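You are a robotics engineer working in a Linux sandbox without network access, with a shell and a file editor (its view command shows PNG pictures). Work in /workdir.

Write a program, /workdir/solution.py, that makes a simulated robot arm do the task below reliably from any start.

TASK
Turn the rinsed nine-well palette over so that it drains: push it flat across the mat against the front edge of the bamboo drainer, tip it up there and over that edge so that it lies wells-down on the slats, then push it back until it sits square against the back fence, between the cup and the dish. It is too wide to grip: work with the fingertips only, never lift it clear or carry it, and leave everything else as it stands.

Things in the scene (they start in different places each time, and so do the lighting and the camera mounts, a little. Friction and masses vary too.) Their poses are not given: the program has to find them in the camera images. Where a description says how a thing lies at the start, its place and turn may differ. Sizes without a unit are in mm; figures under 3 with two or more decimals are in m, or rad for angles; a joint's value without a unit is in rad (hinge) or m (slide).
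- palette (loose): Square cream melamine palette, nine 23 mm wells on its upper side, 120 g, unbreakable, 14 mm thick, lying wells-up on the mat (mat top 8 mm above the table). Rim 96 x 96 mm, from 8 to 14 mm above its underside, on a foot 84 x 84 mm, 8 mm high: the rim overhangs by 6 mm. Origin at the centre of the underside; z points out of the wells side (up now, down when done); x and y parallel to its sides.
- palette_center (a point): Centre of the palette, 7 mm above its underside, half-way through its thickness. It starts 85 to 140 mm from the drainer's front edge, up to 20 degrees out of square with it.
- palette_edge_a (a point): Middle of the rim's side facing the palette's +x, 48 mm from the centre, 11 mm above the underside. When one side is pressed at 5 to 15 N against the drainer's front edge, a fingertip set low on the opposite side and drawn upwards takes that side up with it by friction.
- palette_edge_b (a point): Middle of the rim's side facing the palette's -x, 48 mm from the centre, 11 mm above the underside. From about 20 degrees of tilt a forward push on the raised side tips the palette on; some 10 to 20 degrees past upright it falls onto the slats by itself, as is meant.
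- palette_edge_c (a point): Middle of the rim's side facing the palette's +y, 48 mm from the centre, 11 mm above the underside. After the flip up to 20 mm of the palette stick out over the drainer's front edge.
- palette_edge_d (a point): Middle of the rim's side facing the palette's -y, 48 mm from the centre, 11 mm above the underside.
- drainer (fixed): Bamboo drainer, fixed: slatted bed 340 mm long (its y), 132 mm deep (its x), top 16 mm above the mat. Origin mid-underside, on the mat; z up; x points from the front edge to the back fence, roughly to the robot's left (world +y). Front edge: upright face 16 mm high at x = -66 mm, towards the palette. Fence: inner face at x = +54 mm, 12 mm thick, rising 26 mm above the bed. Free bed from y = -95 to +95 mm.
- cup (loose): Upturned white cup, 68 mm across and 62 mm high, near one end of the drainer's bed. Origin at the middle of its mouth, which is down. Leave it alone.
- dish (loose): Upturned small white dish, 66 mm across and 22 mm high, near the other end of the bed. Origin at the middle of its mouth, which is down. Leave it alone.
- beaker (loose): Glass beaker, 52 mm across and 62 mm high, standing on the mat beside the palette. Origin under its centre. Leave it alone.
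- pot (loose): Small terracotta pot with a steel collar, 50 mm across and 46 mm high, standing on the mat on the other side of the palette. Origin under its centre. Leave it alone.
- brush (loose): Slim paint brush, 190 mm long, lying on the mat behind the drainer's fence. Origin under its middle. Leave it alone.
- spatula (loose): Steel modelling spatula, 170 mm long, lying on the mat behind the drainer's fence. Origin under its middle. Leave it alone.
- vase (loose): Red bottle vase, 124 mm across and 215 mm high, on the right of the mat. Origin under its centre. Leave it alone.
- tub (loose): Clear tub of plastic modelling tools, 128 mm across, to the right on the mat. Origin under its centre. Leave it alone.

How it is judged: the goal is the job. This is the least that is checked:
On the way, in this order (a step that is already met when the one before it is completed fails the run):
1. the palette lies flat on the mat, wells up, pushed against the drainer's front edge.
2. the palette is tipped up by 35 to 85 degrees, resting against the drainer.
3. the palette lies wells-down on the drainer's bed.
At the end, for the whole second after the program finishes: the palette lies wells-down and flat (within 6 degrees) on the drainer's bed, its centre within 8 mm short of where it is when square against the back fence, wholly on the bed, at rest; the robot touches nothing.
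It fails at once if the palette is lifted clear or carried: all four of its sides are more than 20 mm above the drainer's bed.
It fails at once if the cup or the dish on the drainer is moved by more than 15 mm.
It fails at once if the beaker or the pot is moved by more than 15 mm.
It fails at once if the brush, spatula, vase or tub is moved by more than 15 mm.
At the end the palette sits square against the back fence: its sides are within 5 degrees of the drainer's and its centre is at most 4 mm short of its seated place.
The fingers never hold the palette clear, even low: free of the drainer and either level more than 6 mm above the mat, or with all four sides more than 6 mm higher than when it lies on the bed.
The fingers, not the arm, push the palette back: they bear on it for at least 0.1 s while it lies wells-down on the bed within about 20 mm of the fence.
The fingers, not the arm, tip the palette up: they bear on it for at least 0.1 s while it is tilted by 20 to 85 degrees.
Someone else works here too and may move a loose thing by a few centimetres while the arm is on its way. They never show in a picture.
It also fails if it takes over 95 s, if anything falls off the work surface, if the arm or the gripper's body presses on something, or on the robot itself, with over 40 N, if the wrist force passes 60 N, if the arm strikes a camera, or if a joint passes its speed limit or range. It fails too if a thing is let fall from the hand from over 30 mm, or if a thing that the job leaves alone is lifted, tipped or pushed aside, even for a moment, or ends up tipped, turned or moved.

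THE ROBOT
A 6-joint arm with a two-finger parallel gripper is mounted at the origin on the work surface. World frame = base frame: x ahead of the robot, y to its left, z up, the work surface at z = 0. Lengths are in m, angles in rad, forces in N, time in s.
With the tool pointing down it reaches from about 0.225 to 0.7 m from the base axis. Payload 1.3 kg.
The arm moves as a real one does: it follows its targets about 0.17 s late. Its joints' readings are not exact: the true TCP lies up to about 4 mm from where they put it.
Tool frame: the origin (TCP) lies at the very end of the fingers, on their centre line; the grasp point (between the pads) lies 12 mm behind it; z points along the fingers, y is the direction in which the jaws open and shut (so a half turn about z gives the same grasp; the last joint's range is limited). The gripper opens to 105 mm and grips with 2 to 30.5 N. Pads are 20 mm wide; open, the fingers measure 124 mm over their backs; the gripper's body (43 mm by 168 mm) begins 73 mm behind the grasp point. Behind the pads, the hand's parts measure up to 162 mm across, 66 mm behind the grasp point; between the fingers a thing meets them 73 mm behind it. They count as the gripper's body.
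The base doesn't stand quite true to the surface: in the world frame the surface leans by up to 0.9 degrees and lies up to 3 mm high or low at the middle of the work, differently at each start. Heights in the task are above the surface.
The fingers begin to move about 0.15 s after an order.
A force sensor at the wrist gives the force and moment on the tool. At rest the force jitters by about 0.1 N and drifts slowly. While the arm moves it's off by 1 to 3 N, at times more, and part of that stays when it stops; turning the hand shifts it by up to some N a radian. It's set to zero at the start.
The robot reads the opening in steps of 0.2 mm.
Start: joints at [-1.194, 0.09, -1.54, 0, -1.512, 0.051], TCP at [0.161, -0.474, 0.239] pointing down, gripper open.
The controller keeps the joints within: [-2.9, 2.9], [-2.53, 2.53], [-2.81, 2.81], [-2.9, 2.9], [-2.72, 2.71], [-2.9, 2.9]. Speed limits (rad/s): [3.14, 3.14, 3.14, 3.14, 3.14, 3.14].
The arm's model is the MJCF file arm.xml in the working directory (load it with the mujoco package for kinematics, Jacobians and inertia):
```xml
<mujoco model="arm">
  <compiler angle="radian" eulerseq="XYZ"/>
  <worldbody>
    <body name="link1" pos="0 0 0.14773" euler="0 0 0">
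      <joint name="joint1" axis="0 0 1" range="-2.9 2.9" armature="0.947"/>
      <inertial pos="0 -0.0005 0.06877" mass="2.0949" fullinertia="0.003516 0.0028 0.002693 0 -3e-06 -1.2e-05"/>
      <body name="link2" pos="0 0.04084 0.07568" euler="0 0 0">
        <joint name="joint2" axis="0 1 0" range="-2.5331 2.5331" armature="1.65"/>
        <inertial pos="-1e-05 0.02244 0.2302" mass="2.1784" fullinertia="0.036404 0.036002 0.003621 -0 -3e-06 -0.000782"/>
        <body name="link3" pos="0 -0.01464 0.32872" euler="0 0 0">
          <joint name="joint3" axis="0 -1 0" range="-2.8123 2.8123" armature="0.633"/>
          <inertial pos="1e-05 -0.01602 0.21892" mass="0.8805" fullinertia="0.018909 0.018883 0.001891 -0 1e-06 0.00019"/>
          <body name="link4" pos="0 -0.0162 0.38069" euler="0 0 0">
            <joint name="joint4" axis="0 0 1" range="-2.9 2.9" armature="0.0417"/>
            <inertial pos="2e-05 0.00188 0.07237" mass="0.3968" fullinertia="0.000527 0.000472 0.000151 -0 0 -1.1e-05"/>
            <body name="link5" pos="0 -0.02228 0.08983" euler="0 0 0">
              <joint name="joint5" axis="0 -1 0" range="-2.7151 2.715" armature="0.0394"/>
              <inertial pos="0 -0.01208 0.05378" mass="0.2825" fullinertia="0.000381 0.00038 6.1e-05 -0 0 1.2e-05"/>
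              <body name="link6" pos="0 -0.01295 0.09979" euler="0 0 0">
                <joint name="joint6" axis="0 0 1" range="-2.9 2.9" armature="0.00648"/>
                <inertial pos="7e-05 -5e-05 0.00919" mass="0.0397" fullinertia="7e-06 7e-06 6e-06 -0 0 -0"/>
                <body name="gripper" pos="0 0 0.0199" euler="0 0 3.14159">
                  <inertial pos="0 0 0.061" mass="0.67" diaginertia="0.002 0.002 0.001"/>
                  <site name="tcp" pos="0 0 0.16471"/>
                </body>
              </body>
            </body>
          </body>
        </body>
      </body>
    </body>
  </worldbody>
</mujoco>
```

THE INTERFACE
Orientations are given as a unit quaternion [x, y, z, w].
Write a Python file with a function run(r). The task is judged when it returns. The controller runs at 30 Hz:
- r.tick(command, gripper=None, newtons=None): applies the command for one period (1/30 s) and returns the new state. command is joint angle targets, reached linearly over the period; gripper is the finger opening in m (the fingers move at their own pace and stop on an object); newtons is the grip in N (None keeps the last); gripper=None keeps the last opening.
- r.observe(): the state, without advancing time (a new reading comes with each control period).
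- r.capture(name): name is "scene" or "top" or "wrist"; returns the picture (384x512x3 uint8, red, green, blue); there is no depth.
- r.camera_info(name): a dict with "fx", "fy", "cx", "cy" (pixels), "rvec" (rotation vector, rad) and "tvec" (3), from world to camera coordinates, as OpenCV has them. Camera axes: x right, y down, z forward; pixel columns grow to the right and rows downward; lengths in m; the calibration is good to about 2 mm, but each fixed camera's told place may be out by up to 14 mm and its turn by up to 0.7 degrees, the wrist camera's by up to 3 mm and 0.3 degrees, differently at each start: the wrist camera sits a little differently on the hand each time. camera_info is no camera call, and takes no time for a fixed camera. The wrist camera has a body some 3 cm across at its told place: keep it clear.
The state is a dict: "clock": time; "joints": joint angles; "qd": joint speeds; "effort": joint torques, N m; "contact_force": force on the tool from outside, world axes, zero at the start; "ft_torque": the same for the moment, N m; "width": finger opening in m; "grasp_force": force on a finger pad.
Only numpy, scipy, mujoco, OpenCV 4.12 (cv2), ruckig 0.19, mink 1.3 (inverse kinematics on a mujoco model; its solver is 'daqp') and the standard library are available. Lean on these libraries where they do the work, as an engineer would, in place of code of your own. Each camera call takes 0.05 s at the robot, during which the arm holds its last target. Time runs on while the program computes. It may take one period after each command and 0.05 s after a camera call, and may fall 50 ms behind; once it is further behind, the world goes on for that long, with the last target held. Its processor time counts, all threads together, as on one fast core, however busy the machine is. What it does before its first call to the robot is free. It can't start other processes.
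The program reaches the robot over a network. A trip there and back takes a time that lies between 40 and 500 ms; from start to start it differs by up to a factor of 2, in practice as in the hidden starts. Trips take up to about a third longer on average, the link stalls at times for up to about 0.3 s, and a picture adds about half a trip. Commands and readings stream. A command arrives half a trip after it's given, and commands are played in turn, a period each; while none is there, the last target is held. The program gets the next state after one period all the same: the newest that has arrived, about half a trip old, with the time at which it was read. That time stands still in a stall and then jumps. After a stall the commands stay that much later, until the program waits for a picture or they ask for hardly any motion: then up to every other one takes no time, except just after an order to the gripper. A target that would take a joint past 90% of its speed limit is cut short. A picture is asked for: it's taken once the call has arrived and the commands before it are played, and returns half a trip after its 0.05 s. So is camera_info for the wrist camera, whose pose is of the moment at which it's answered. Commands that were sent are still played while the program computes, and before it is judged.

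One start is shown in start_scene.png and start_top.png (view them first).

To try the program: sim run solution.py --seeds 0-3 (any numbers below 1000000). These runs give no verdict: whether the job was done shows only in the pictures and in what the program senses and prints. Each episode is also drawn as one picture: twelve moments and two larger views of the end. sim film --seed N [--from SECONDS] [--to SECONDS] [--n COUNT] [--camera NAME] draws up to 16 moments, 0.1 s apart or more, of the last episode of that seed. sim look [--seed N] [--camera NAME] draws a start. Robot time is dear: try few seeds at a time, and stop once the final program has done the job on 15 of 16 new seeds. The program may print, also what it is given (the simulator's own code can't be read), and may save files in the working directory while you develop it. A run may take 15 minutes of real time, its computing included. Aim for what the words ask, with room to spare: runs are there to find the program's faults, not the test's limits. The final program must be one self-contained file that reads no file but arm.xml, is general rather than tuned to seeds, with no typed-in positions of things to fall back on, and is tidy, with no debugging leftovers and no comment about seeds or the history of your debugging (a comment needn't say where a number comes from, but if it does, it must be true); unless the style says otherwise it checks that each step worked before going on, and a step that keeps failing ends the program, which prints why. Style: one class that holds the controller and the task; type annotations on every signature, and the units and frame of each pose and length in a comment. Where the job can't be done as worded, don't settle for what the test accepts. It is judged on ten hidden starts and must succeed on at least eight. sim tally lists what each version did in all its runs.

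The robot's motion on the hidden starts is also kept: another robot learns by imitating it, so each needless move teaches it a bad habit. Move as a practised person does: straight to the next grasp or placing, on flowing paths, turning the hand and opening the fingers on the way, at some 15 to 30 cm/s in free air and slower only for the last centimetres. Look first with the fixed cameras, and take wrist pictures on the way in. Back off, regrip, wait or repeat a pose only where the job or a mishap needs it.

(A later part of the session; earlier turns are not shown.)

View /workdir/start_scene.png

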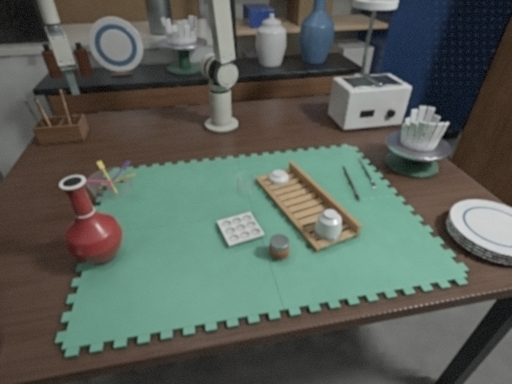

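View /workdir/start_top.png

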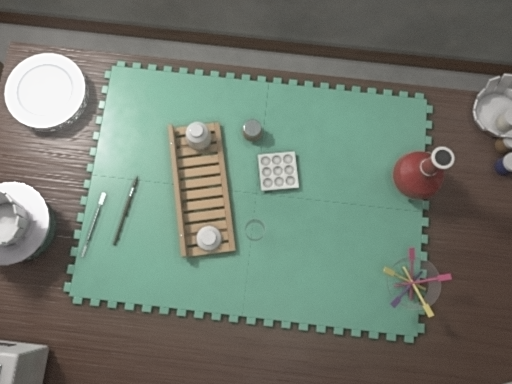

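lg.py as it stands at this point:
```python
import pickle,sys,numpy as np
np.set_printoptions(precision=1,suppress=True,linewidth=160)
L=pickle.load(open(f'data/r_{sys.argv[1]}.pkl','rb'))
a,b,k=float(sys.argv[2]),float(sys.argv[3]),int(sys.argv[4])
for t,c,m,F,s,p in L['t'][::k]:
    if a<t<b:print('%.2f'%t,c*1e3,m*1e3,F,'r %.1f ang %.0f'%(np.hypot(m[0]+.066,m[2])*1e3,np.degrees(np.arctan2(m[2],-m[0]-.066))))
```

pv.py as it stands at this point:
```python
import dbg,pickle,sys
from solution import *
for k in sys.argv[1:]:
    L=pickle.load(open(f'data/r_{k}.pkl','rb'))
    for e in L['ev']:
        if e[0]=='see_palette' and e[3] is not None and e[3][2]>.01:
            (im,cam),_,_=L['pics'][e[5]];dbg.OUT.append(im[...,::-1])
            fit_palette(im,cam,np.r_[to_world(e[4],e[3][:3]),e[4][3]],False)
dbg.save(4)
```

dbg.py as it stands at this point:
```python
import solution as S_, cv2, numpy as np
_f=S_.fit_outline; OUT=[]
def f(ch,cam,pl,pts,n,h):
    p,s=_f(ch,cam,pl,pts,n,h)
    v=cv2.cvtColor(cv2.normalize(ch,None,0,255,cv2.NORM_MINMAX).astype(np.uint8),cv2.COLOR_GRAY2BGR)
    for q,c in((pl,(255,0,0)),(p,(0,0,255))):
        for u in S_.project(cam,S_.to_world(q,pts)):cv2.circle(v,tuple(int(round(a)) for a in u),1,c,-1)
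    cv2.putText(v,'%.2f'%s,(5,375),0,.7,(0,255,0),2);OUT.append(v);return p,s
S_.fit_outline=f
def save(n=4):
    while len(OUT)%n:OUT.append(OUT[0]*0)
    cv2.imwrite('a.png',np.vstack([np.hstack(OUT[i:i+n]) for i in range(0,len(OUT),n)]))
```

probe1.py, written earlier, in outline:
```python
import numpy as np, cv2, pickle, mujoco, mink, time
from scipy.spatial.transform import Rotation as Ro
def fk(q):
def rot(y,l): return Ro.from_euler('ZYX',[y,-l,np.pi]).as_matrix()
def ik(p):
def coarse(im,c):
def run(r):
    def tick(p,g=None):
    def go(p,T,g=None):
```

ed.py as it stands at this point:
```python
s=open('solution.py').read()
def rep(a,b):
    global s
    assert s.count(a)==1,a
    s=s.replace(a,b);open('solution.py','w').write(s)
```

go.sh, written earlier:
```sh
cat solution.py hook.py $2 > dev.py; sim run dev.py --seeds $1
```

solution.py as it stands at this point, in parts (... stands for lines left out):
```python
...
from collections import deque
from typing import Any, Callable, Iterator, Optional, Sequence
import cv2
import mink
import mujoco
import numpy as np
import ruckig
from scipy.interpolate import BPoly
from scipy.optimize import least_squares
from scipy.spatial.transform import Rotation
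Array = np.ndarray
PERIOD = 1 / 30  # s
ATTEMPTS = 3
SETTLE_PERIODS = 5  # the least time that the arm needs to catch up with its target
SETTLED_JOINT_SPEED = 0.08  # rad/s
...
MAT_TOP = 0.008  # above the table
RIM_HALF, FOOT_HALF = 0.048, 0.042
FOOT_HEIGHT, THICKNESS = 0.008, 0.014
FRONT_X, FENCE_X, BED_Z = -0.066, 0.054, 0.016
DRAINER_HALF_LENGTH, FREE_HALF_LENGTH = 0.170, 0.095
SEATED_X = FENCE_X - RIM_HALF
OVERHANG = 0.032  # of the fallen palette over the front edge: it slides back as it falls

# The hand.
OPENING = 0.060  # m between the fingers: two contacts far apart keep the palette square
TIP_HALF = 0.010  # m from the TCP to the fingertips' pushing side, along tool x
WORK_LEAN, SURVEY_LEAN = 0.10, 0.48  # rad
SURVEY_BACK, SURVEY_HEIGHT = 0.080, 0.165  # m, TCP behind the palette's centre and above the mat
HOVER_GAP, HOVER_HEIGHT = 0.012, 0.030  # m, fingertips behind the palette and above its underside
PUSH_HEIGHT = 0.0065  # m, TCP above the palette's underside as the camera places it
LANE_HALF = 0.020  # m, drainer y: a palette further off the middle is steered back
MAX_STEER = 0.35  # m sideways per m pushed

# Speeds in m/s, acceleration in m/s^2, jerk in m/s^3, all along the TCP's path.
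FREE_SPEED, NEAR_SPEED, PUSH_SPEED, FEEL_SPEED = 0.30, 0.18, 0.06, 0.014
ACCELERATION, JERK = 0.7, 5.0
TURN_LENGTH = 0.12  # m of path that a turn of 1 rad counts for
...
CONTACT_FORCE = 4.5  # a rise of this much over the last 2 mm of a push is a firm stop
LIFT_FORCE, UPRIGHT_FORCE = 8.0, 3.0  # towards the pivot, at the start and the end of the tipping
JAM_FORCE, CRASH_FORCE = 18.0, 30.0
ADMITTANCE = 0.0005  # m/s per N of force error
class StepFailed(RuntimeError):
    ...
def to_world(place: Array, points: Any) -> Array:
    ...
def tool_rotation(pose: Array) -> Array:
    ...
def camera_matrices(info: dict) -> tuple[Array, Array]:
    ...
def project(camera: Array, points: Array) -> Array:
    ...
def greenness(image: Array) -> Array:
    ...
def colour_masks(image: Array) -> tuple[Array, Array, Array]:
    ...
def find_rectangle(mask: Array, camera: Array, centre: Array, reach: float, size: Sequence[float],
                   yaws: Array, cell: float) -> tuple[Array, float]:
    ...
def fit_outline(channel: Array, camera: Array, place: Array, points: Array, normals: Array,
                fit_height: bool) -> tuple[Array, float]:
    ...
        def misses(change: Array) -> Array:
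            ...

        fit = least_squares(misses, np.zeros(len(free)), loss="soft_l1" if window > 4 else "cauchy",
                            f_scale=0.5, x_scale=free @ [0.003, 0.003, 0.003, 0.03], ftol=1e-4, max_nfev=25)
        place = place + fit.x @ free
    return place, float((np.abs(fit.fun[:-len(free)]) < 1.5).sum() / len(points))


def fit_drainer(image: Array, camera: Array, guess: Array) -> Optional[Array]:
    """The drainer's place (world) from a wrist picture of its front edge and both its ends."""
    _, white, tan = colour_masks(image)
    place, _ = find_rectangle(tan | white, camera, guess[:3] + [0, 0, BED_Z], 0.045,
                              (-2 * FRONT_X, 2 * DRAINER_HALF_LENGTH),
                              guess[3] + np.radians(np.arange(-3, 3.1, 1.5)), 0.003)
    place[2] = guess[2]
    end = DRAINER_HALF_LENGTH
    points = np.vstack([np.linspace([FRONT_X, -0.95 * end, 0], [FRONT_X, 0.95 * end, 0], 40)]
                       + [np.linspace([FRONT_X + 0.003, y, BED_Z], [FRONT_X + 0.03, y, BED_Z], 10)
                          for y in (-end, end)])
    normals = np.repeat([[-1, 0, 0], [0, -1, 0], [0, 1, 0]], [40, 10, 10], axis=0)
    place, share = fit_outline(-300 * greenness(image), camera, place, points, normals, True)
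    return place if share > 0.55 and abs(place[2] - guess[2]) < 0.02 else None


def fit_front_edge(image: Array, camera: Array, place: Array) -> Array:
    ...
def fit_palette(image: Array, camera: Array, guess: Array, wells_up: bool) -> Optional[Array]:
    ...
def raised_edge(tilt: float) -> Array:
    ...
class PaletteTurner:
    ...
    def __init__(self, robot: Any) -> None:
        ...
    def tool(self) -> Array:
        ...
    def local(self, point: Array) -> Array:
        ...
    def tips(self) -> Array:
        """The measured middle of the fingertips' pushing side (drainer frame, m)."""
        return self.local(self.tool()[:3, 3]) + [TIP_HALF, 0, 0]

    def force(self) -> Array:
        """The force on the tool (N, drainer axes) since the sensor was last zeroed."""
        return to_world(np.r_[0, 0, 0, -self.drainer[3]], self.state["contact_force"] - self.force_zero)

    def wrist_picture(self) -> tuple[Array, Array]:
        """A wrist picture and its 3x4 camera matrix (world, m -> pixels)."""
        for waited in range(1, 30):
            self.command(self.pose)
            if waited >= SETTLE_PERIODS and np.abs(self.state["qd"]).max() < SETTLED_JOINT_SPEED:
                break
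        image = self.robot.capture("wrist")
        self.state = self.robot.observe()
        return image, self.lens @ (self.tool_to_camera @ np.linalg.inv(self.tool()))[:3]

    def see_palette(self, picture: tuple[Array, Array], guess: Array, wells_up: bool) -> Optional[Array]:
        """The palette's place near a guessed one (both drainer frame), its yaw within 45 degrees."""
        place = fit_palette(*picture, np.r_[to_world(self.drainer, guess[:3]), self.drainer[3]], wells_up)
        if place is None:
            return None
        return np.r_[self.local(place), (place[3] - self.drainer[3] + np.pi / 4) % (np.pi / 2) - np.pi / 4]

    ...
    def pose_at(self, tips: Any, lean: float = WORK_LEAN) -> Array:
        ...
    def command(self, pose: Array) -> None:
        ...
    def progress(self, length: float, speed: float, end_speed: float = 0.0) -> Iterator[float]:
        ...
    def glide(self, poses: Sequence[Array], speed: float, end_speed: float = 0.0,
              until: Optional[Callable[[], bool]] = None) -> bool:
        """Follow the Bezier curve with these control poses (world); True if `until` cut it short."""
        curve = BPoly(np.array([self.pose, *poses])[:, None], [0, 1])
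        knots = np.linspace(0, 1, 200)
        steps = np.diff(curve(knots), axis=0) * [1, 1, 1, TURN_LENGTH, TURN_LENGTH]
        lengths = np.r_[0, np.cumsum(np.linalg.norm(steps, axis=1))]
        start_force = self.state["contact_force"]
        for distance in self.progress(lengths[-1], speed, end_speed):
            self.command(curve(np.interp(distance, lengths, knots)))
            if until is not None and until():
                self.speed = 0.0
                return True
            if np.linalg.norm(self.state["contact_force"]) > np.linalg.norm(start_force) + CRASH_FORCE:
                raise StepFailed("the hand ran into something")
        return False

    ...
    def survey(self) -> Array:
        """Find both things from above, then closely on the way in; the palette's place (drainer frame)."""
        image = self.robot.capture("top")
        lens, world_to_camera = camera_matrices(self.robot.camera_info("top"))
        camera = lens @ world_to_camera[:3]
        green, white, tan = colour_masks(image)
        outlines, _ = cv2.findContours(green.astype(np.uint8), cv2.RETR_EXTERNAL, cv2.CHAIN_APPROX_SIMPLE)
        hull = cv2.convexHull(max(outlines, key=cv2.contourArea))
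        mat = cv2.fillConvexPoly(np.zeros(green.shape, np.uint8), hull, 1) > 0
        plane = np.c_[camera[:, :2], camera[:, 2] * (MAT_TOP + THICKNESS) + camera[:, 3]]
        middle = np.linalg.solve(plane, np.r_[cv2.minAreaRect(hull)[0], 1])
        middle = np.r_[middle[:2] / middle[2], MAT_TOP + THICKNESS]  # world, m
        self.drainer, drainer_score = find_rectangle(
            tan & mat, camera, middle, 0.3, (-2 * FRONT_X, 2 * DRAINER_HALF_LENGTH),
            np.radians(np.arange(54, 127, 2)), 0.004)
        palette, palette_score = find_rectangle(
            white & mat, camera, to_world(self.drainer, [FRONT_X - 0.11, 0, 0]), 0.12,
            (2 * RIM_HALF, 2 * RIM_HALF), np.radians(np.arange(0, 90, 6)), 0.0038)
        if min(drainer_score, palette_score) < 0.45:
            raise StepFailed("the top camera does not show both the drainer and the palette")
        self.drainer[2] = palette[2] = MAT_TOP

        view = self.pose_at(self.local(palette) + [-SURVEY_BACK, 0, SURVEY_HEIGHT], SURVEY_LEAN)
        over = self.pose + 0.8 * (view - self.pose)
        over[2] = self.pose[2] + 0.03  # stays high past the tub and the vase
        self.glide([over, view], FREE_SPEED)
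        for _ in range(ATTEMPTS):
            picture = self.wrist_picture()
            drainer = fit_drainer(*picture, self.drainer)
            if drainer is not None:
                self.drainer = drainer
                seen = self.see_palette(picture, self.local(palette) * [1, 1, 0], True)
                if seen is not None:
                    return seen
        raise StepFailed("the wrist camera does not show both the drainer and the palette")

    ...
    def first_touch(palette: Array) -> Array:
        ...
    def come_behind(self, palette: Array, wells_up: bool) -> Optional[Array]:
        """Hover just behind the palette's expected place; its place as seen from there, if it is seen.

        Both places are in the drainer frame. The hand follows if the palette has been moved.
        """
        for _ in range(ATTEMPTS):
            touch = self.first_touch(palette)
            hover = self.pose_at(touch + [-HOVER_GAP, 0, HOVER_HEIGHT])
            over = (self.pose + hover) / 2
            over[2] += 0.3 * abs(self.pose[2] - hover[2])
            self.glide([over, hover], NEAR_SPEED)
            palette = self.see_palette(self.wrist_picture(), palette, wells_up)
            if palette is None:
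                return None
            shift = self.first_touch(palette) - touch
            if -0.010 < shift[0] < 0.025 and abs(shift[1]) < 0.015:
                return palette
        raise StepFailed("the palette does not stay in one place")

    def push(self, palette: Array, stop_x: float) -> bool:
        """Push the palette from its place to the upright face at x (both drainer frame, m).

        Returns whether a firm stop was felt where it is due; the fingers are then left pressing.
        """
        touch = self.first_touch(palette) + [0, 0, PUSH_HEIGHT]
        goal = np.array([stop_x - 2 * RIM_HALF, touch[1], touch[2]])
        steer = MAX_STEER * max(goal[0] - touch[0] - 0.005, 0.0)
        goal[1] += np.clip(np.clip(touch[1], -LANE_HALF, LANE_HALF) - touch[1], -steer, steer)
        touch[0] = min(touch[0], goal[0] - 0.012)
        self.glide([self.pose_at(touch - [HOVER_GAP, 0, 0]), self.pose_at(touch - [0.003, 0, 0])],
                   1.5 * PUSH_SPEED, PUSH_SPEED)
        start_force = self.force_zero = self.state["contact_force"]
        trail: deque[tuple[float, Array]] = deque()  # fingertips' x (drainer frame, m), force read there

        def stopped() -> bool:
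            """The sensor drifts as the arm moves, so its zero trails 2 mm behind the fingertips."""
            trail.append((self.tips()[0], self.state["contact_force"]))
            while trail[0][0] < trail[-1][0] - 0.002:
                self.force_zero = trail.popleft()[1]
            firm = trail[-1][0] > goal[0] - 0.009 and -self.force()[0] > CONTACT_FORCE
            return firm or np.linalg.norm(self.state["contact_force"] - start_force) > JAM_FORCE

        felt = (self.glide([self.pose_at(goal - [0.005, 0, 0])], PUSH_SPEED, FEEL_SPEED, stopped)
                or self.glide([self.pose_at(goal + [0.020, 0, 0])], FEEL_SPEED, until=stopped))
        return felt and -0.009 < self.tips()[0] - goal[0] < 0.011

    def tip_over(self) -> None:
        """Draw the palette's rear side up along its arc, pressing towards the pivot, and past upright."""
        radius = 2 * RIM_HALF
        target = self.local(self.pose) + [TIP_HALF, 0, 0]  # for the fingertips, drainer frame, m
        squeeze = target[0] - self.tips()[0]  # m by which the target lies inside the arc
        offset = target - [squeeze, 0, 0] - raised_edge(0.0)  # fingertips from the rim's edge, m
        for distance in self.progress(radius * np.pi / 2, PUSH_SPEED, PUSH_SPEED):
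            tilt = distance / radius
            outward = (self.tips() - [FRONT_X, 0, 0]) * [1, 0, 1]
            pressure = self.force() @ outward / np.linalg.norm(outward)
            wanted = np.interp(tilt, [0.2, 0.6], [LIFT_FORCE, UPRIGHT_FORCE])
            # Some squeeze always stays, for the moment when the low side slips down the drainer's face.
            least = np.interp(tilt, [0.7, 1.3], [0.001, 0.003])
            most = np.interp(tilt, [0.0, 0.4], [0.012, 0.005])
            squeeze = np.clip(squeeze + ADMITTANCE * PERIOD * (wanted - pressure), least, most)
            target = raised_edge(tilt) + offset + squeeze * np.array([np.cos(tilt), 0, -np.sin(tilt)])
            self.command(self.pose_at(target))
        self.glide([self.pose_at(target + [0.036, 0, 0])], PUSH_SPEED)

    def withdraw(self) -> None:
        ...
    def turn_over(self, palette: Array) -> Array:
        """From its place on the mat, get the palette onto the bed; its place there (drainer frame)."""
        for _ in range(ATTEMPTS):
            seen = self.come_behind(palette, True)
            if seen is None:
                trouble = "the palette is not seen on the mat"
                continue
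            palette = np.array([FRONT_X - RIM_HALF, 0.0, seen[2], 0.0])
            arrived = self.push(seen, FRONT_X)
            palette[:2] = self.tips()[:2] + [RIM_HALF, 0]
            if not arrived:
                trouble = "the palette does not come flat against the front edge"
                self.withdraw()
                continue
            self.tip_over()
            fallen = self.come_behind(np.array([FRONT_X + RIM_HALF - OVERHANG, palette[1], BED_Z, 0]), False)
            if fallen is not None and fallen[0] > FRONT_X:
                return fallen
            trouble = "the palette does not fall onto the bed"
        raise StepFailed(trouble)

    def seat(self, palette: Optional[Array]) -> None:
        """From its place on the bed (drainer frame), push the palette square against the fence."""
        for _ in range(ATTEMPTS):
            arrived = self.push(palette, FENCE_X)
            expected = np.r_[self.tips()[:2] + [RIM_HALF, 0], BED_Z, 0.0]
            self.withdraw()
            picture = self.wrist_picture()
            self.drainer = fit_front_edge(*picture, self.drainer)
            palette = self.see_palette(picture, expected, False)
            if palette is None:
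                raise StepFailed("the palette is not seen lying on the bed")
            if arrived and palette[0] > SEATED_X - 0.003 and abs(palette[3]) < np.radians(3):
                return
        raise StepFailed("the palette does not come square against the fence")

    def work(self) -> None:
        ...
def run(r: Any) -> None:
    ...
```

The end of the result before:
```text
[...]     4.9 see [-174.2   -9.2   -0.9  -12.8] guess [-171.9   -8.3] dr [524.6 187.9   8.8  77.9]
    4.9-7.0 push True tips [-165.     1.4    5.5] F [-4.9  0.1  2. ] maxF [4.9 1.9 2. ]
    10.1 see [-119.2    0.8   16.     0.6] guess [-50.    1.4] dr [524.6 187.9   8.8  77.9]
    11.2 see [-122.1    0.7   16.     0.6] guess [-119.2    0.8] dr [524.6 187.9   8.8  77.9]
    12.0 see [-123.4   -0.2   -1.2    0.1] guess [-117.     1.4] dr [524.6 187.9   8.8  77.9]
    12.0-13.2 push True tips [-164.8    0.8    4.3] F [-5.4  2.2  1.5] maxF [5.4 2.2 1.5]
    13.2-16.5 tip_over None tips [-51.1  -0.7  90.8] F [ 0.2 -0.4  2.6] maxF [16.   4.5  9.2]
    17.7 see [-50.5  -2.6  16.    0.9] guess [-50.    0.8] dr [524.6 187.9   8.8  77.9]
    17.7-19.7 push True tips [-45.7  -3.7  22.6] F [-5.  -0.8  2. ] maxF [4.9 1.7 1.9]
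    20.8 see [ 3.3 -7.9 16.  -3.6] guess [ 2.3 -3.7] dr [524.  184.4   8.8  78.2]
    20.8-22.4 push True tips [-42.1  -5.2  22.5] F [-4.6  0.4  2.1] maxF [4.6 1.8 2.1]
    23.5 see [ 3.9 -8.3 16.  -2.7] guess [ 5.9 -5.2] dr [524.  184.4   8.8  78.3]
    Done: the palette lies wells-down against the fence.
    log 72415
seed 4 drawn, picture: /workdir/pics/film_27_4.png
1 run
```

```bash
cd /workdir; python lg.py 91096 7.5 12 3; python lg.py 76483 8.5 11.2 4; sim film --seed 9 --from 9.4 --to 12 --n 12 --camera wrist;python pv.py 72415
```

View /workdir/a.png

View /workdir/pics/part_2_9.png

```text
7.53 [-158.6    3.1   12.9] [-163.8    2.5   10.6] [-8.5 -0.3 -0.1] r 98.4 ang 6
7.62 [-158.6    3.1   18.1] [-163.8    2.5   10.9] [-9.2 -0.2 -0. ] r 98.4 ang 6
7.73 [-158.3    3.1   23.2] [-163.8    2.4   11.9] [-9.4  0.1  0.2] r 98.5 ang 7
7.83 [-157.7    3.1   28.3] [-163.8    2.8   14.7] [-9.3 -2.2 -0.6] r 98.9 ang 9
7.92 [-156.8    3.1   33.3] [-163.6    3.3   18.4] [-9.5 -2.4  0.1] r 99.4 ang 11
8.03 [-155.5    3.1   38.2] [-163.     3.3   23.9] [-9.6 -2.7  0.7] r 99.9 ang 14
8.12 [-153.9    3.1   43. ] [-162.3    3.2   28.6] [-8.9 -1.8  2. ] r 100.4 ang 17
8.23 [-152.1    3.1   47.7] [-161.1    3.2   34.2] [-9.1 -3.1  1.4] r 101.0 ang 20
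8.33 [-149.9    3.1   52.2] [-159.7    3.1   39.2] [-9.  -1.8  2.5] r 101.5 ang 23
8.43 [-147.4    3.1   56.6] [-158.2    3.1   43.8] [-8.6 -1.3  2.3] r 102.0 ang 25
8.53 [-144.5    3.1   60.8] [-154.9    3.5   48.1] [-6.3 -0.2  4.4] r 101.1 ang 28
8.63 [-141.3    3.1   64.8] [-152.3    3.6   52.9] [-4.9 -0.3  3. ] r 101.2 ang 32
8.73 [-137.8    3.1   68.4] [-149.4    3.7   57.2] [-4.9  0.1  3.8] r 101.1 ang 34
8.83 [-133.9    3.1   71.9] [-146.1    3.7   61.3] [-5.   0.1  3.8] r 100.9 ang 37
8.93 [-129.9    3.1   75.1] [-142.9    3.7   64.9] [-3.6 -0.6  3.8] r 100.6 ang 40
9.03 [-125.5    3.1   78.4] [-138.6    3.7   69. ] [-4.1  0.7  2.9] r 100.1 ang 44
9.13 [-120.9    3.1   81.6] [-134.1    3.4   72.6] [-4.   1.2  4.7] r 99.5 ang 47
9.23 [-116.1    3.1   84.5] [-129.2    3.2   76. ] [-2.9 -0.2  5.1] r 98.8 ang 50
9.32 [-111.1    3.1   87.1] [-125.     3.1   78.6] [-2.9  0.2  3.6] r 98.3 ang 53
9.43 [-105.9    3.1   89.4] [-119.3    3.    82.2] [-2.8  0.9  4.5] r 98.0 ang 57
9.53 [-100.4    3.1   91. ] [-114.3    3.    84.9] [-2.   0.   4.2] r 97.7 ang 60
9.63 [-94.9   3.1  92.5] [-109.1    3.1   87.3] [-0.8  0.4  4.5] r 97.4 ang 64
9.73 [-89.3   3.1  93.6] [-103.8    3.    89.4] [-1.2 -0.   4.8] r 97.1 ang 67
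9.83 [-83.6   3.1  94.4] [-98.4   2.9  91.2] [-1.1  0.2  3.7] r 96.8 ang 70
9.93 [-77.9   3.1  94.8] [-93.3   2.7  92.6] [0.1 0.8 3. ] r 96.5 ang 74
10.03 [-72.    3.1  94.8] [-87.2   2.4  93.9] [0.1 0.2 0.7] r 96.3 ang 77
10.13 [-65.9   3.1  94.8] [-81.6   2.4  94.5] [0.7 0.4 1.2] r 95.8 ang 81
10.23 [-59.8   3.1  94.8] [-76.    2.7  94.9] [ 1.1 -0.2  0.9] r 95.4 ang 84
10.33 [-53.7   3.1  94.8] [-70.1   2.9  95.1] [ 0.3 -0.7  0.5] r 95.2 ang 88
10.42 [-47.7   3.1  94.8] [-65.2   2.9  95.2] [-0.  -1.   0.8] r 95.2 ang 90
10.53 [-41.7   3.1  94.8] [-58.7   3.   95. ] [ 0.  -0.   0.8] r 95.3 ang 94
10.62 [-38.3   3.1  94.8] [-53.1   3.4  94.5] [ 0.5 -0.  -0.3] r 95.4 ang 98
10.72 [-38.    3.1  94.8] [-46.6   3.5  94.3] [-0.  -0.3 -0.1] r 96.3 ang 102
10.82 [-39.8   3.   94.3] [-41.9   3.4  94.5] [ 1.  -0.2  0.1] r 97.5 ang 104
10.93 [-47.1   3.   91.9] [-38.9   3.3  94.6] [0.4 0.1 0.6] r 98.4 ang 106
11.02 [-60.    2.9  86.2] [-38.7   3.2  94.6] [0.8 0.1 0.4] r 98.5 ang 106
11.13 [-74.9   2.8  77.1] [-41.2   2.8  94.5] [1.8 2.  5.1] r 97.7 ang 105
11.23 [-88.9   2.8  66.4] [-49.6   2.3  95.2] [ 2.6  8.2 18.9] r 96.6 ang 100
8.62 [-141.1   -3.2   62.1] [-151.4   -2.6   51.1] [-4.3  0.1  3.6] r 99.5 ang 31
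8.75 [-136.4   -3.2   67.1] [-147.7   -2.7   56.7] [-5.3 -0.   3.5] r 99.4 ang 35
8.89 [-131.2   -3.2   71.7] [-143.    -2.7   62.5] [-5.4 -1.   3.4] r 99.2 ang 39
9.03 [-125.6   -3.2   76. ] [-137.9   -2.7   67.6] [-5.2 -0.4  3.9] r 98.7 ang 43
9.16 [-119.5   -3.2   80.5] [-132.2   -2.7   72.3] [-5.   0.4  4.7] r 98.1 ang 48
9.28 [-112.9   -3.2   84.1] [-125.9   -2.9   76.6] [-2.4  0.3  5.1] r 97.3 ang 52
9.42 [-105.9   -3.2   87. ] [-118.9   -3.2   81. ] [-3.4  0.2  4. ] r 96.8 ang 57
9.55 [-98.6  -3.2  89.3] [-111.8   -3.4   84.9] [-2.3  1.6  6. ] r 96.4 ang 62
9.68 [-91.3  -3.2  91.1] [-104.6   -3.5   88. ] [-2.6  1.3  7. ] r 96.1 ang 66
9.82 [-83.7  -3.2  92.4] [-97.8  -3.6  90.3] [-2.2 -0.3  7.3] r 95.8 ang 71
9.95 [-76.1  -3.2  93. ] [-91.   -3.6  92.1] [-1.3  0.1  7.7] r 95.5 ang 75
10.09 [-68.2  -3.2  93.1] [-82.8  -3.6  93.7] [-0.3  0.6  6.8] r 95.2 ang 80
10.22 [-60.1  -3.2  93.1] [-74.8  -3.4  94.5] [-0.3 -0.7  4.2] r 95.0 ang 85
10.35 [-52.   -3.2  93.1] [-67.5  -2.9  94.9] [ 0.4 -1.5  0.9] r 94.9 ang 89
10.49 [-43.8  -3.2  93.1] [-59.6  -2.7  94.8] [0.5 0.3 0.6] r 95.0 ang 94
10.62 [-37.1  -3.2  93.1] [-52.4  -2.7  93.9] [ 0.9 -0.9  1.4] r 94.9 ang 98
10.75 [-36.3  -3.2  93.1] [-44.7  -2.4  92.6] [ 0.2 -0.5 -0.3] r 95.0 ang 103
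10.89 [-39.8  -3.2  92.1] [-38.5  -2.6  92.5] [ 0.7  0.2 -0.2] r 96.5 ang 107
11.02 [-53.7  -3.3  87.1] [-37.3  -2.9  92.7] [ 0.5 -0.2  0. ] r 97.0 ang 107
11.02 [-73.8  -3.3  76.2] [-37.3  -2.9  92.7] [ 0.5 -0.2  0. ] r 97.0 ang 107
picture: /workdir/pics/part_2_9.png
```

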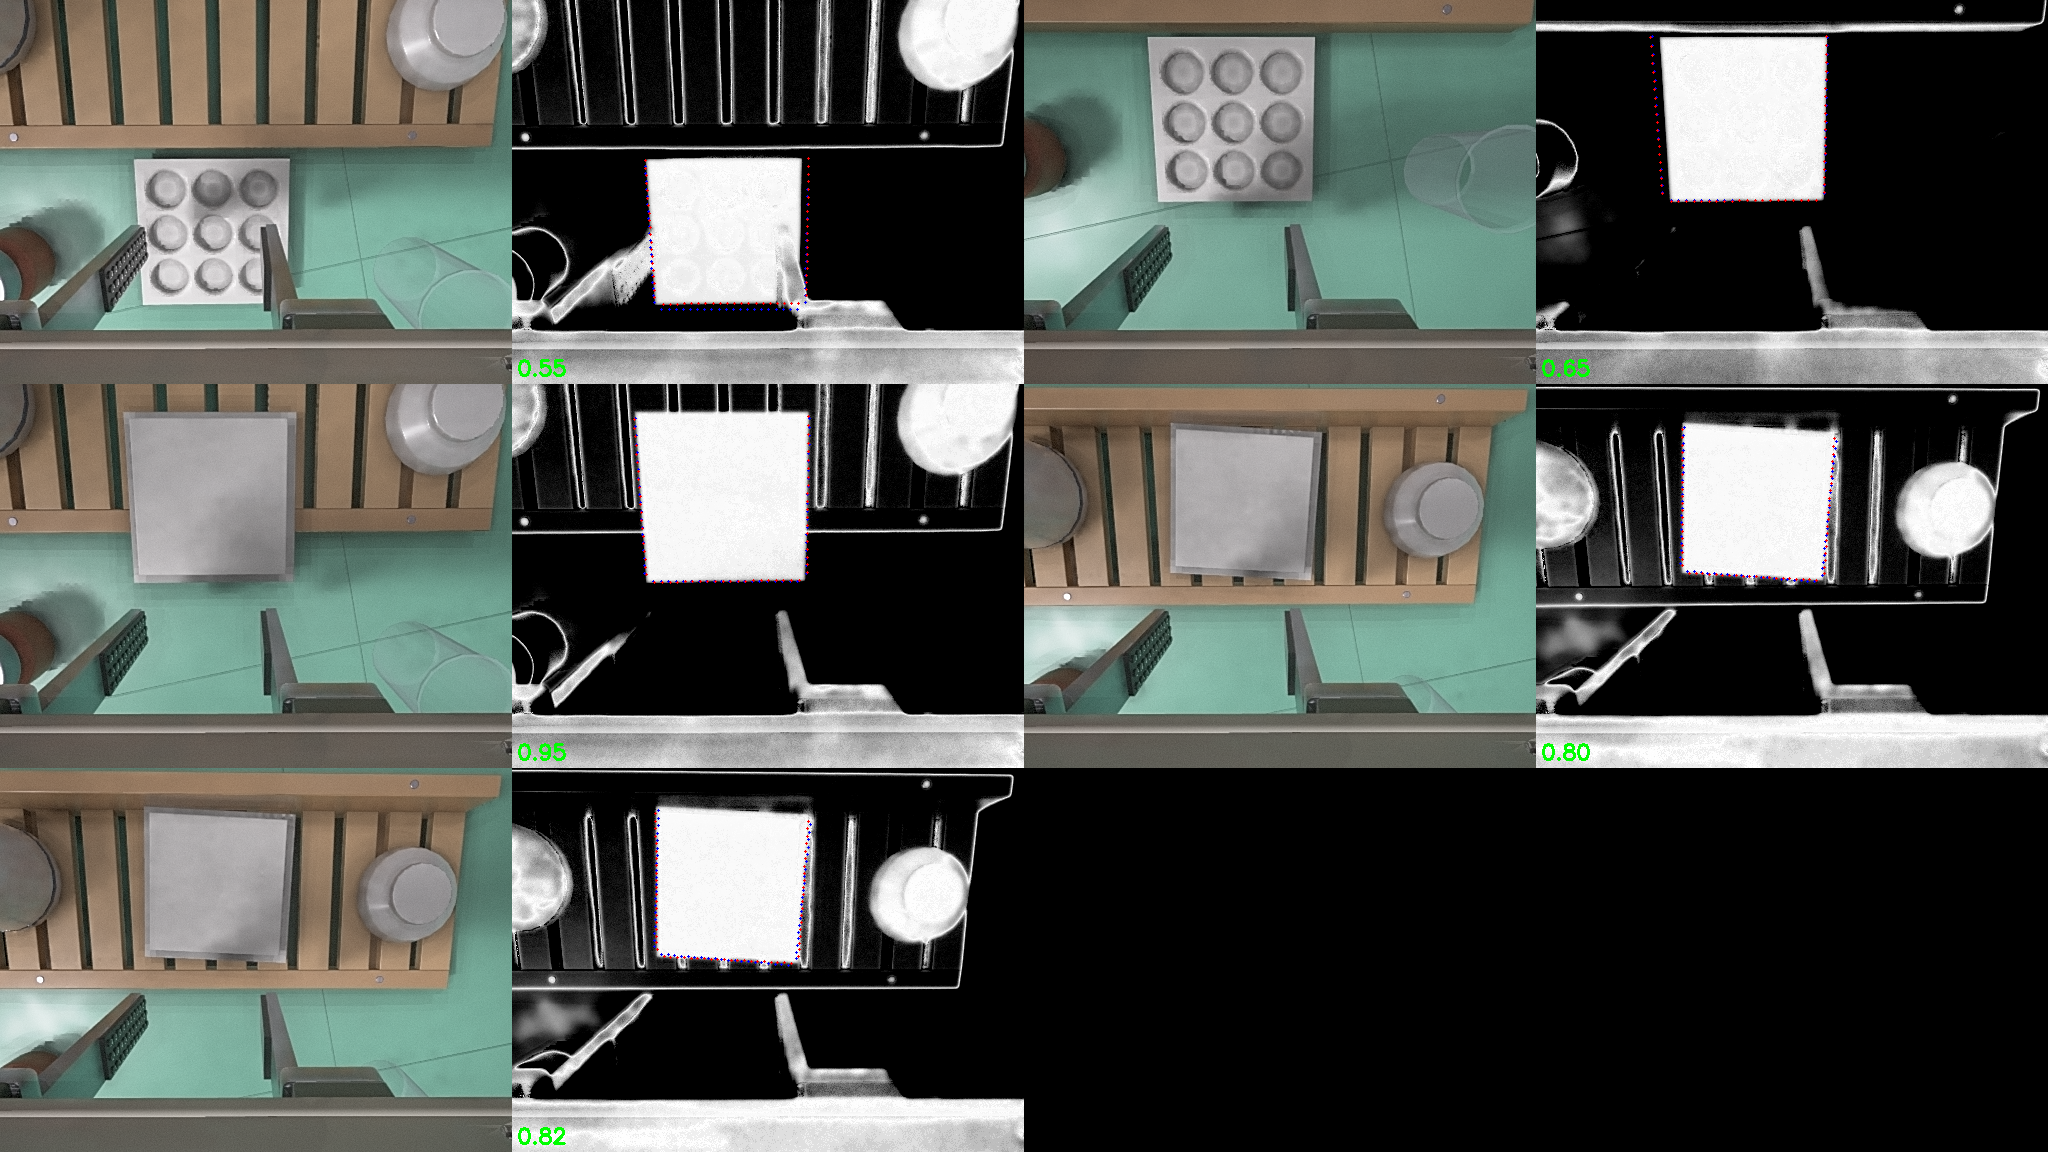

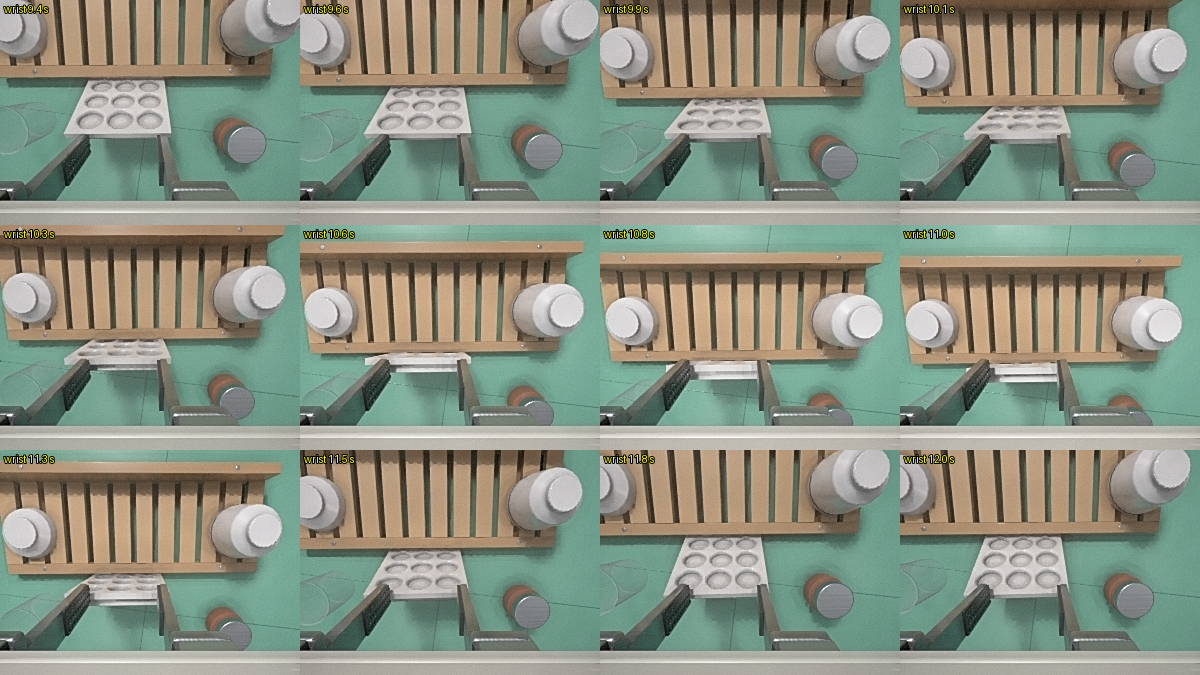

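```bash
cd /workdir; cat > fc.py <<'E'
import dbg,pickle,glob
import solution as S
from solution import *
from probe1 import fk
np.set_printoptions(precision=1,suppress=True,linewidth=200)
def ff(im,cam,s):
    x,R=fk(s['joints']);A=np.eye(4);A[:3,:3]=R;A[:3,3]=x
    c=cam@A@np.diag([1,-1,-1,1]);h=s['width']/2
    pts=np.vstack([np.linspace([-.006,k*h,0],[.006,k*h,0],16) for k in(-1,1)]+[np.linspace([.008,k*(h+.0035),0],[.008,k*(h+.0055),0],5) for k in(-1,1)])
    n=np.repeat([[0,1,0],[0,-1,0],[1,0,0]],[16,16,10],axis=0)
    return S.fit_outline(-im[...,1].astype(np.float32),c,np.zeros(4),pts,n,True)
keep=[]
for f in sorted(glob.glob('data/r_*')):
    L=pickle.load(open(f,'rb'))
    r=[ff(*p[0],p[2]) for p in L['pics'][:3]];keep.append(cv2.resize(dbg.OUT[-3][205:275,110:300],None,fx=3,fy=3))
    e=[e for e in L['ev'] if e[0]=='tip_over'][-1]
    T=[l for l in L['t'] if e[1]<l[0]<e[2]];top=min(T,key=lambda l:abs(l[2][0]+.073))
    pz=[e for e in L['ev'] if e[0]=='see_palette'][1][3][2]
    print(f[7:12],r[0][0][:3]*1e3,np.array([a[0][2] for a in r])*1e3,np.array([a[1] for a in r]),'ztop %.1f Fz %.1f pz %.1f x %.1f'%(top[2][2]*1e3,top[3][2]-T[-1][3][2],pz*1e3,T[0][2][0]*1e3),'| corr ztop %.1f x %.1f'%((top[2][2]+r[0][0][2])*1e3,(T[0][2][0]+r[0][0][0])*1e3))
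dbg.OUT[:]=keep;dbg.save(3)
E
python fc.py
```

View /workdir/a.png

```text
59412 [1.5 1.5 1.3] [1.3 1.4 1.3] [1. 1. 1.] ztop 91.7 Fz 2.9 pz -0.7 x -162.6 | corr ztop 93.0 x -161.1
59750 [ 3.3 -0.4  3.6] [3.6 3.4 3.5] [1.  0.9 1. ] ztop 89.3 Fz 4.5 pz -0.8 x -164.1 | corr ztop 93.0 x -160.8
62151 [ 5.6 -1.3  1.8] [1.8 2.2 2.3] [1. 1. 1.] ztop 90.1 Fz 4.0 pz -4.0 x -167.9 | corr ztop 91.9 x -162.3
63647 [ 0.9 -1.2  0.9] [0.9 1.2 1.6] [0.9 1.  1. ] ztop 91.5 Fz 11.8 pz -1.2 x -163.0 | corr ztop 92.4 x -162.1
66757 [1.8 1.7 2.9] [2.9 2.9 3. ] [1. 1. 1.] ztop 90.2 Fz 5.6 pz 0.2 x -162.0 | corr ztop 93.2 x -160.3
71271 [2.9 0.5 2.9] [2.9 2.8 2.7] [1.  0.9 1. ] ztop 90.4 Fz 6.3 pz -1.7 x -165.6 | corr ztop 93.3 x -162.7
72415 [ 3.7 -0.4  0.4] [0.4 0.2 0.6] [1.  0.8 1. ] ztop 92.0 Fz 4.4 pz -0.9 x -164.8 | corr ztop 92.4 x -161.1
76483 [2.5 0.5 3.2] [3.2 3.4 3.4] [1. 1. 1.] ztop 94.6 Fz 3.4 pz -1.4 x -162.2 | corr ztop 97.8 x -159.7
81395 [ 2.2 -1.7  4.8] [4.8 5.1 5.6] [1.  1.  0.9] ztop 90.3 Fz 4.0 pz 0.1 x -163.0 | corr ztop 95.2 x -160.8
81983 [ 1.  -0.8  2.1] [2.1 1.9 2. ] [1. 1. 1.] ztop 91.9 Fz 6.0 pz -0.7 x -162.9 | corr ztop 93.9 x -161.9
82510 [ 3.4 -1.7  5.8] [5.8 5.7 5.9] [1.  0.9 0.9] ztop 90.1 Fz -0.4 pz -0.7 x -165.5 | corr ztop 95.9 x -162.1
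91096 [ 3.2 -1.7  3.5] [3.5 4. ] [1. 1.] ztop 95.1 Fz 1.6 pz 0.4 x -164.0 | corr ztop 98.6 x -160.7
```

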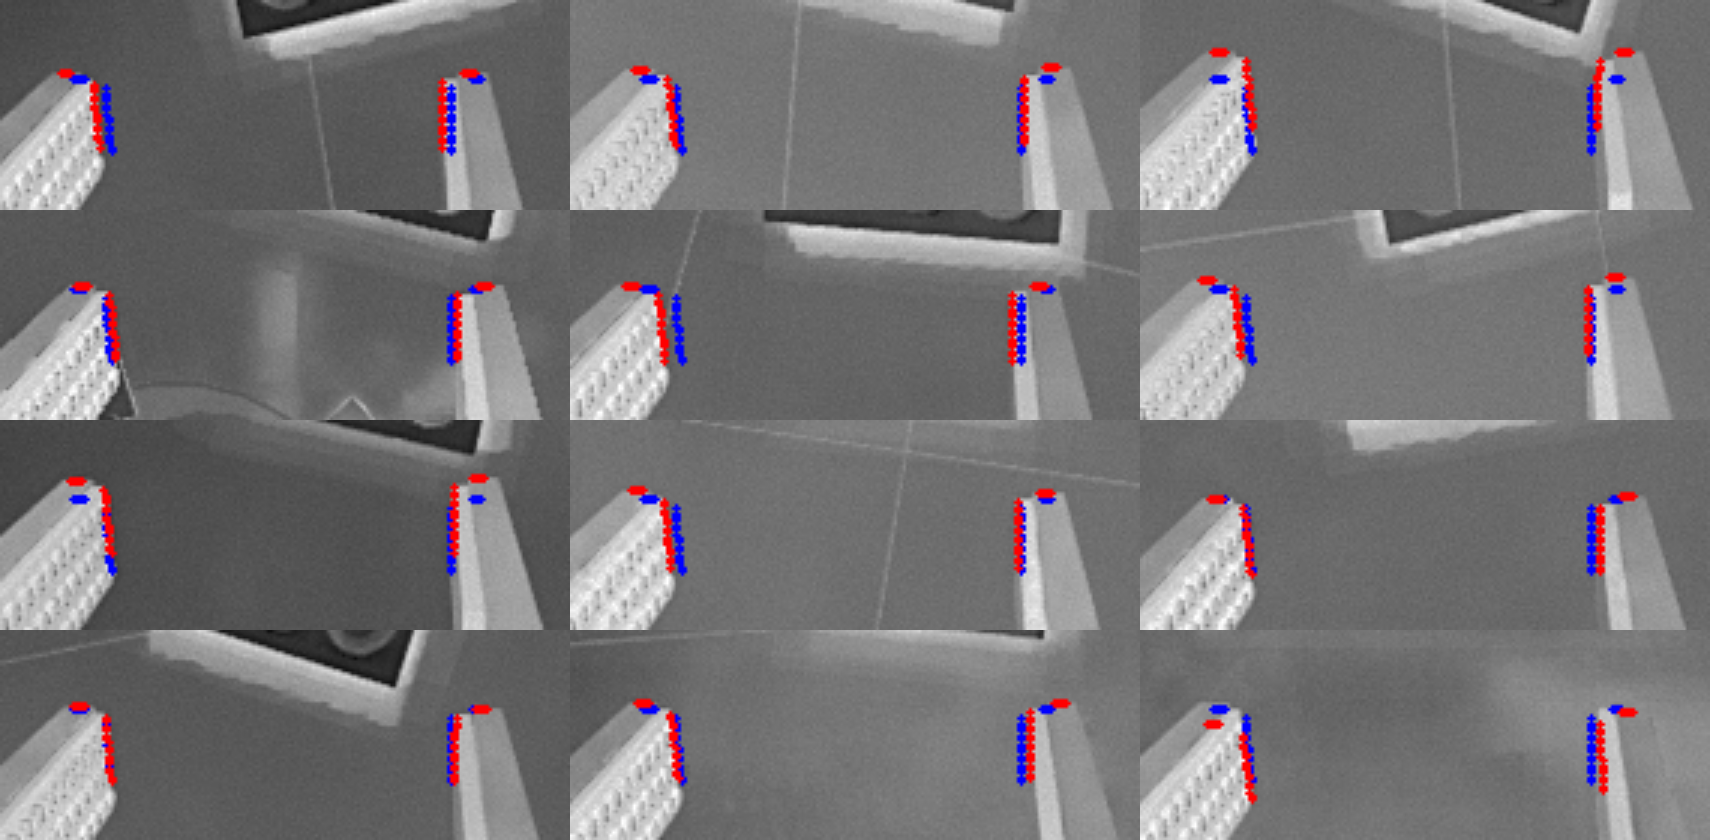

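```bash
cd /workdir; grep -c fit_fingers solution.py; python - <<'E'
from ed import rep
rep('''def fit_drainer(''','''def fit_fingers(image: Array, camera: Array, width: float) -> Array:
    """How far (tool frame, m) the fingertips, `width` (m) apart, are seen from where they should be.

    `camera` maps the tool frame to pixels. Returns zero if the fingertips do not show clearly.
    """
    upright = np.array([1, -1, -1, 1])  # half a turn about x, so that z points up as in a place
    half = width / 2
    pads = [np.linspace([-0.004, y, 0.003], [0.008, y, 0.003], 16) for y in (-half, half)]
    ends = [np.linspace([0.009, side * (half + 0.0035), 0.003], [0.009, side * (half + 0.0055), 0.003], 5)
            for side in (-1, 1)]
    normals = np.repeat([[0, 1, 0], [0, -1, 0], [1, 0, 0]], [16, 16, 10], axis=0)
    place, share = fit_outline(-image[..., 1].astype(np.float32), camera * upright, np.zeros(4),
                               np.vstack(pads + ends), normals, True)
    shift = (place * upright)[:3]
    return shift if share > 0.7 and np.abs(shift).max() < 0.0055 else np.zeros(3)


def fit_drainer(''')
rep('''        return image, self.lens @ (self.tool_to_camera @ np.linalg.inv(self.tool()))[:3]
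''','''        return image, self.wrist_camera()

    def true_up_camera(self, image: Array) -> None:
        """Correct the wrist camera's seat on the hand by where its picture shows the fingertips."""
        shift = fit_fingers(image, self.lens @ self.tool_to_camera[:3], self.state["width"])
        self.tool_to_camera[:3, 3] += self.tool_to_camera[:3, :3] @ shift
''')
rep('''    def wrist_picture(''','''    def wrist_camera(self) -> Array:
        """The wrist camera's 3x4 matrix (world, m -> pixels)."""
        return self.lens @ (self.tool_to_camera @ np.linalg.inv(self.tool()))[:3]

    def wrist_picture(''')
rep('''            picture = self.wrist_picture()
            drainer =''','''            image, _ = self.wrist_picture()
            self.true_up_camera(image)
            picture = image, self.wrist_camera()
            drainer =''')
rep("PUSH_HEIGHT = 0.0065  # m, TCP above the palette's underside as the camera places it",
"""RIM_PUSH_HEIGHT = 0.0048  # m, TCP above the mat: the fingertips reach below the rim
FOOT_PUSH_HEIGHT = 0.0095  # m, TCP above the bed: the fingertips meet the upturned foot half-way up""")
rep('''    def push(self, palette: Array, stop_x: float) -> bool:
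        """Push the palette from its place to the upright face at x (both drainer frame, m).

        Returns whether a firm stop was felt where it is due; the fingers are then left pressing.
''','''    def push(self, palette: Array, height: float, end_x: float) -> bool:
        """Push the palette on from its place (drainer frame), `height` (m) above what it lies on.

        Returns whether a firm stop was felt with the fingertips near `end_x` (drainer frame, m).
        The fingers are left pressing.
''')
rep("[0, 0, PUSH_HEIGHT]","[0, 0, height]")
rep("stop_x - 2 * RIM_HALF","end_x")
rep("self.push(seen, FRONT_X)","self.push(seen, RIM_PUSH_HEIGHT, FRONT_X - 2 * RIM_HALF)")
rep("self.push(palette, FENCE_X)","self.push(palette, FOOT_PUSH_HEIGHT, SEATED_X - FOOT_HALF)")
rep("expected = np.r_[self.tips()[:2] + [RIM_HALF, 0]","expected = np.r_[self.tips()[:2] + [FOOT_HALF, 0]")
rep("felt and -0.009 < self.tips()[0] - goal[0] < 0.011","felt and abs(self.tips()[0] - end_x) < 0.009")
rep("goal[0] - 0.009 and","end_x - 0.009 and")
rep("goal - [0.005, 0, 0]","goal - [0.003, 0, 0]")
rep("""            over[2] += 0.3 * abs(self.pose[2] - hover[2])
""","""            over[:3] = *(0.25 * self.pose[:2] + 0.75 * hover[:2]), max(self.pose[2], hover[2]) - 0.002
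""")
rep("np.interp(tilt, [0.0, 0.4], [0.012, 0.005])","np.interp(tilt, [0.0, 0.4, 1.3], [0.012, 0.005, 0.006])")
rep("[0.001, 0.003])","[0.001, 0.0025])")
rep("self.glide([self.pose_at(target + [0.036, 0, 0])], PUSH_SPEED)","self.glide([self.pose_at(target + [0.020, 0, 0]), self.pose_at(target + [0.036, 0, -0.005])],\n                   PUSH_SPEED)")
rep("""                raise StepFailed("the hand ran""","""                self.robot.tick(self.state["joints"])  # stops pressing
                raise StepFailed("the hand ran""")
rep("SEATED_X - 0.003 and abs(palette[3]) < np.radians(3)","SEATED_X - 0.002 and abs(palette[3]) < np.radians(2.5)")
rep("palette: Optional[Array]) -> None","palette: Array) -> None")
E
sh go.sh 4; sh go.sh 6; echo "RIM_PUSH_HEIGHT+=0.003" > high.py; sh go.sh 9 high.py
```

```text
0
seed 4: stopped at 11.24 s: the force at the wrist passed 60 N (11.24 s)
  peaks (forces smoothed over 0.04 s; joint_speed as a share of its limit): {'wrist_N': 61.36, 'joint_speed': 0.31}
  printed:
    3.2 see [-171.8   -8.3   -0.6  -12.7] guess [-170.6   -2. ] dr [523.5 184.4   9.9  77.9]
    4.9 see [-173.5   -9.2    0.2  -12.8] guess [-171.8   -8.3] dr [523.5 184.4   9.9  77.9]
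    4.9-7.2 push True tips [-161.3    1.4    4.9] F [-5.6  1.2  1.4] maxF [5.6 1.7 1.6]
    7.2-10.5 tip_over None tips [-42.2   0.9  88.1] F [0.9 1.1 4.1] maxF [16.6  3.9  7.5]
    Stopped: the hand ran into something.
    log 72415
seed 4 drawn, picture: /workdir/pics/film_28_4.png
1 run
seed 6: stopped at 11.29 s: the force at the wrist passed 60 N (11.29 s)
  peaks (forces smoothed over 0.04 s; joint_speed as a share of its limit): {'wrist_N': 61.71, 'joint_speed': 0.3}
  printed:
    3.7 see [-152.4    4.    -0.8   -6.3] guess [-158.     1.5] dr [521.6 215.2   9.4  86. ]
    5.4 see [-154.4    3.2   -0.5   -6.4] guess [-152.4    4. ] dr [521.6 215.2   9.4  86. ]
    5.4-7.2 push True tips [-162.6    8.8    3.9] F [-4.9 -0.5 -0.7] maxF [4.9 1.3 1.6]
    7.2-10.6 tip_over None tips [-47.7   8.4  88.5] F [ 1.  -0.5  3.9] maxF [16.7  4.  10.3]
    Stopped: the hand ran into something.
    log 82510
seed 6 drawn, picture: /workdir/pics/film_29_6.png
1 run
seed 9: ran (16.76 s)
  peaks (forces smoothed over 0.04 s; joint_speed as a share of its limit): {'wrist_N': 11.74, 'joint_speed': 0.33}
  printed:
    3.6 see [-166.1   17.9    0.1   17.2] guess [-164.3   -0.7] dr [558.1 147.7   5.9  97.5]
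    5.2 see [-168.2   17.2    1.1   17.2] guess [-166.1   17.9] dr [558.1 147.7   5.9  97.5]
    5.2-7.4 push True tips [-162.4    2.7    9.2] F [-5.1 -0.2 -0. ] maxF [5.1 2.1 1. ]
    7.4-10.7 tip_over None tips [-45.3   2.5  93. ] F [ 0.2 -0.6  1.8] maxF [10.9  3.5  8.7]
    12.0 see [-50.9   6.3  16.    0.5] guess [-50.    2.7] dr [558.1 147.7   5.9  97.5]
    12.0-14.2 push True tips [-36.9   5.7  25.5] F [-5.  -0.3 -0. ] maxF [5.1 1.7 1.9]
    15.4 see [ 6.   6.3 16.  -0.8] guess [5.1 5.7] dr [558.4 144.    5.9  98.2]
    Done: the palette lies wells-down against the fence.
    log 91096
seed 9 drawn, picture: /workdir/pics/film_30_9.png
1 run
```

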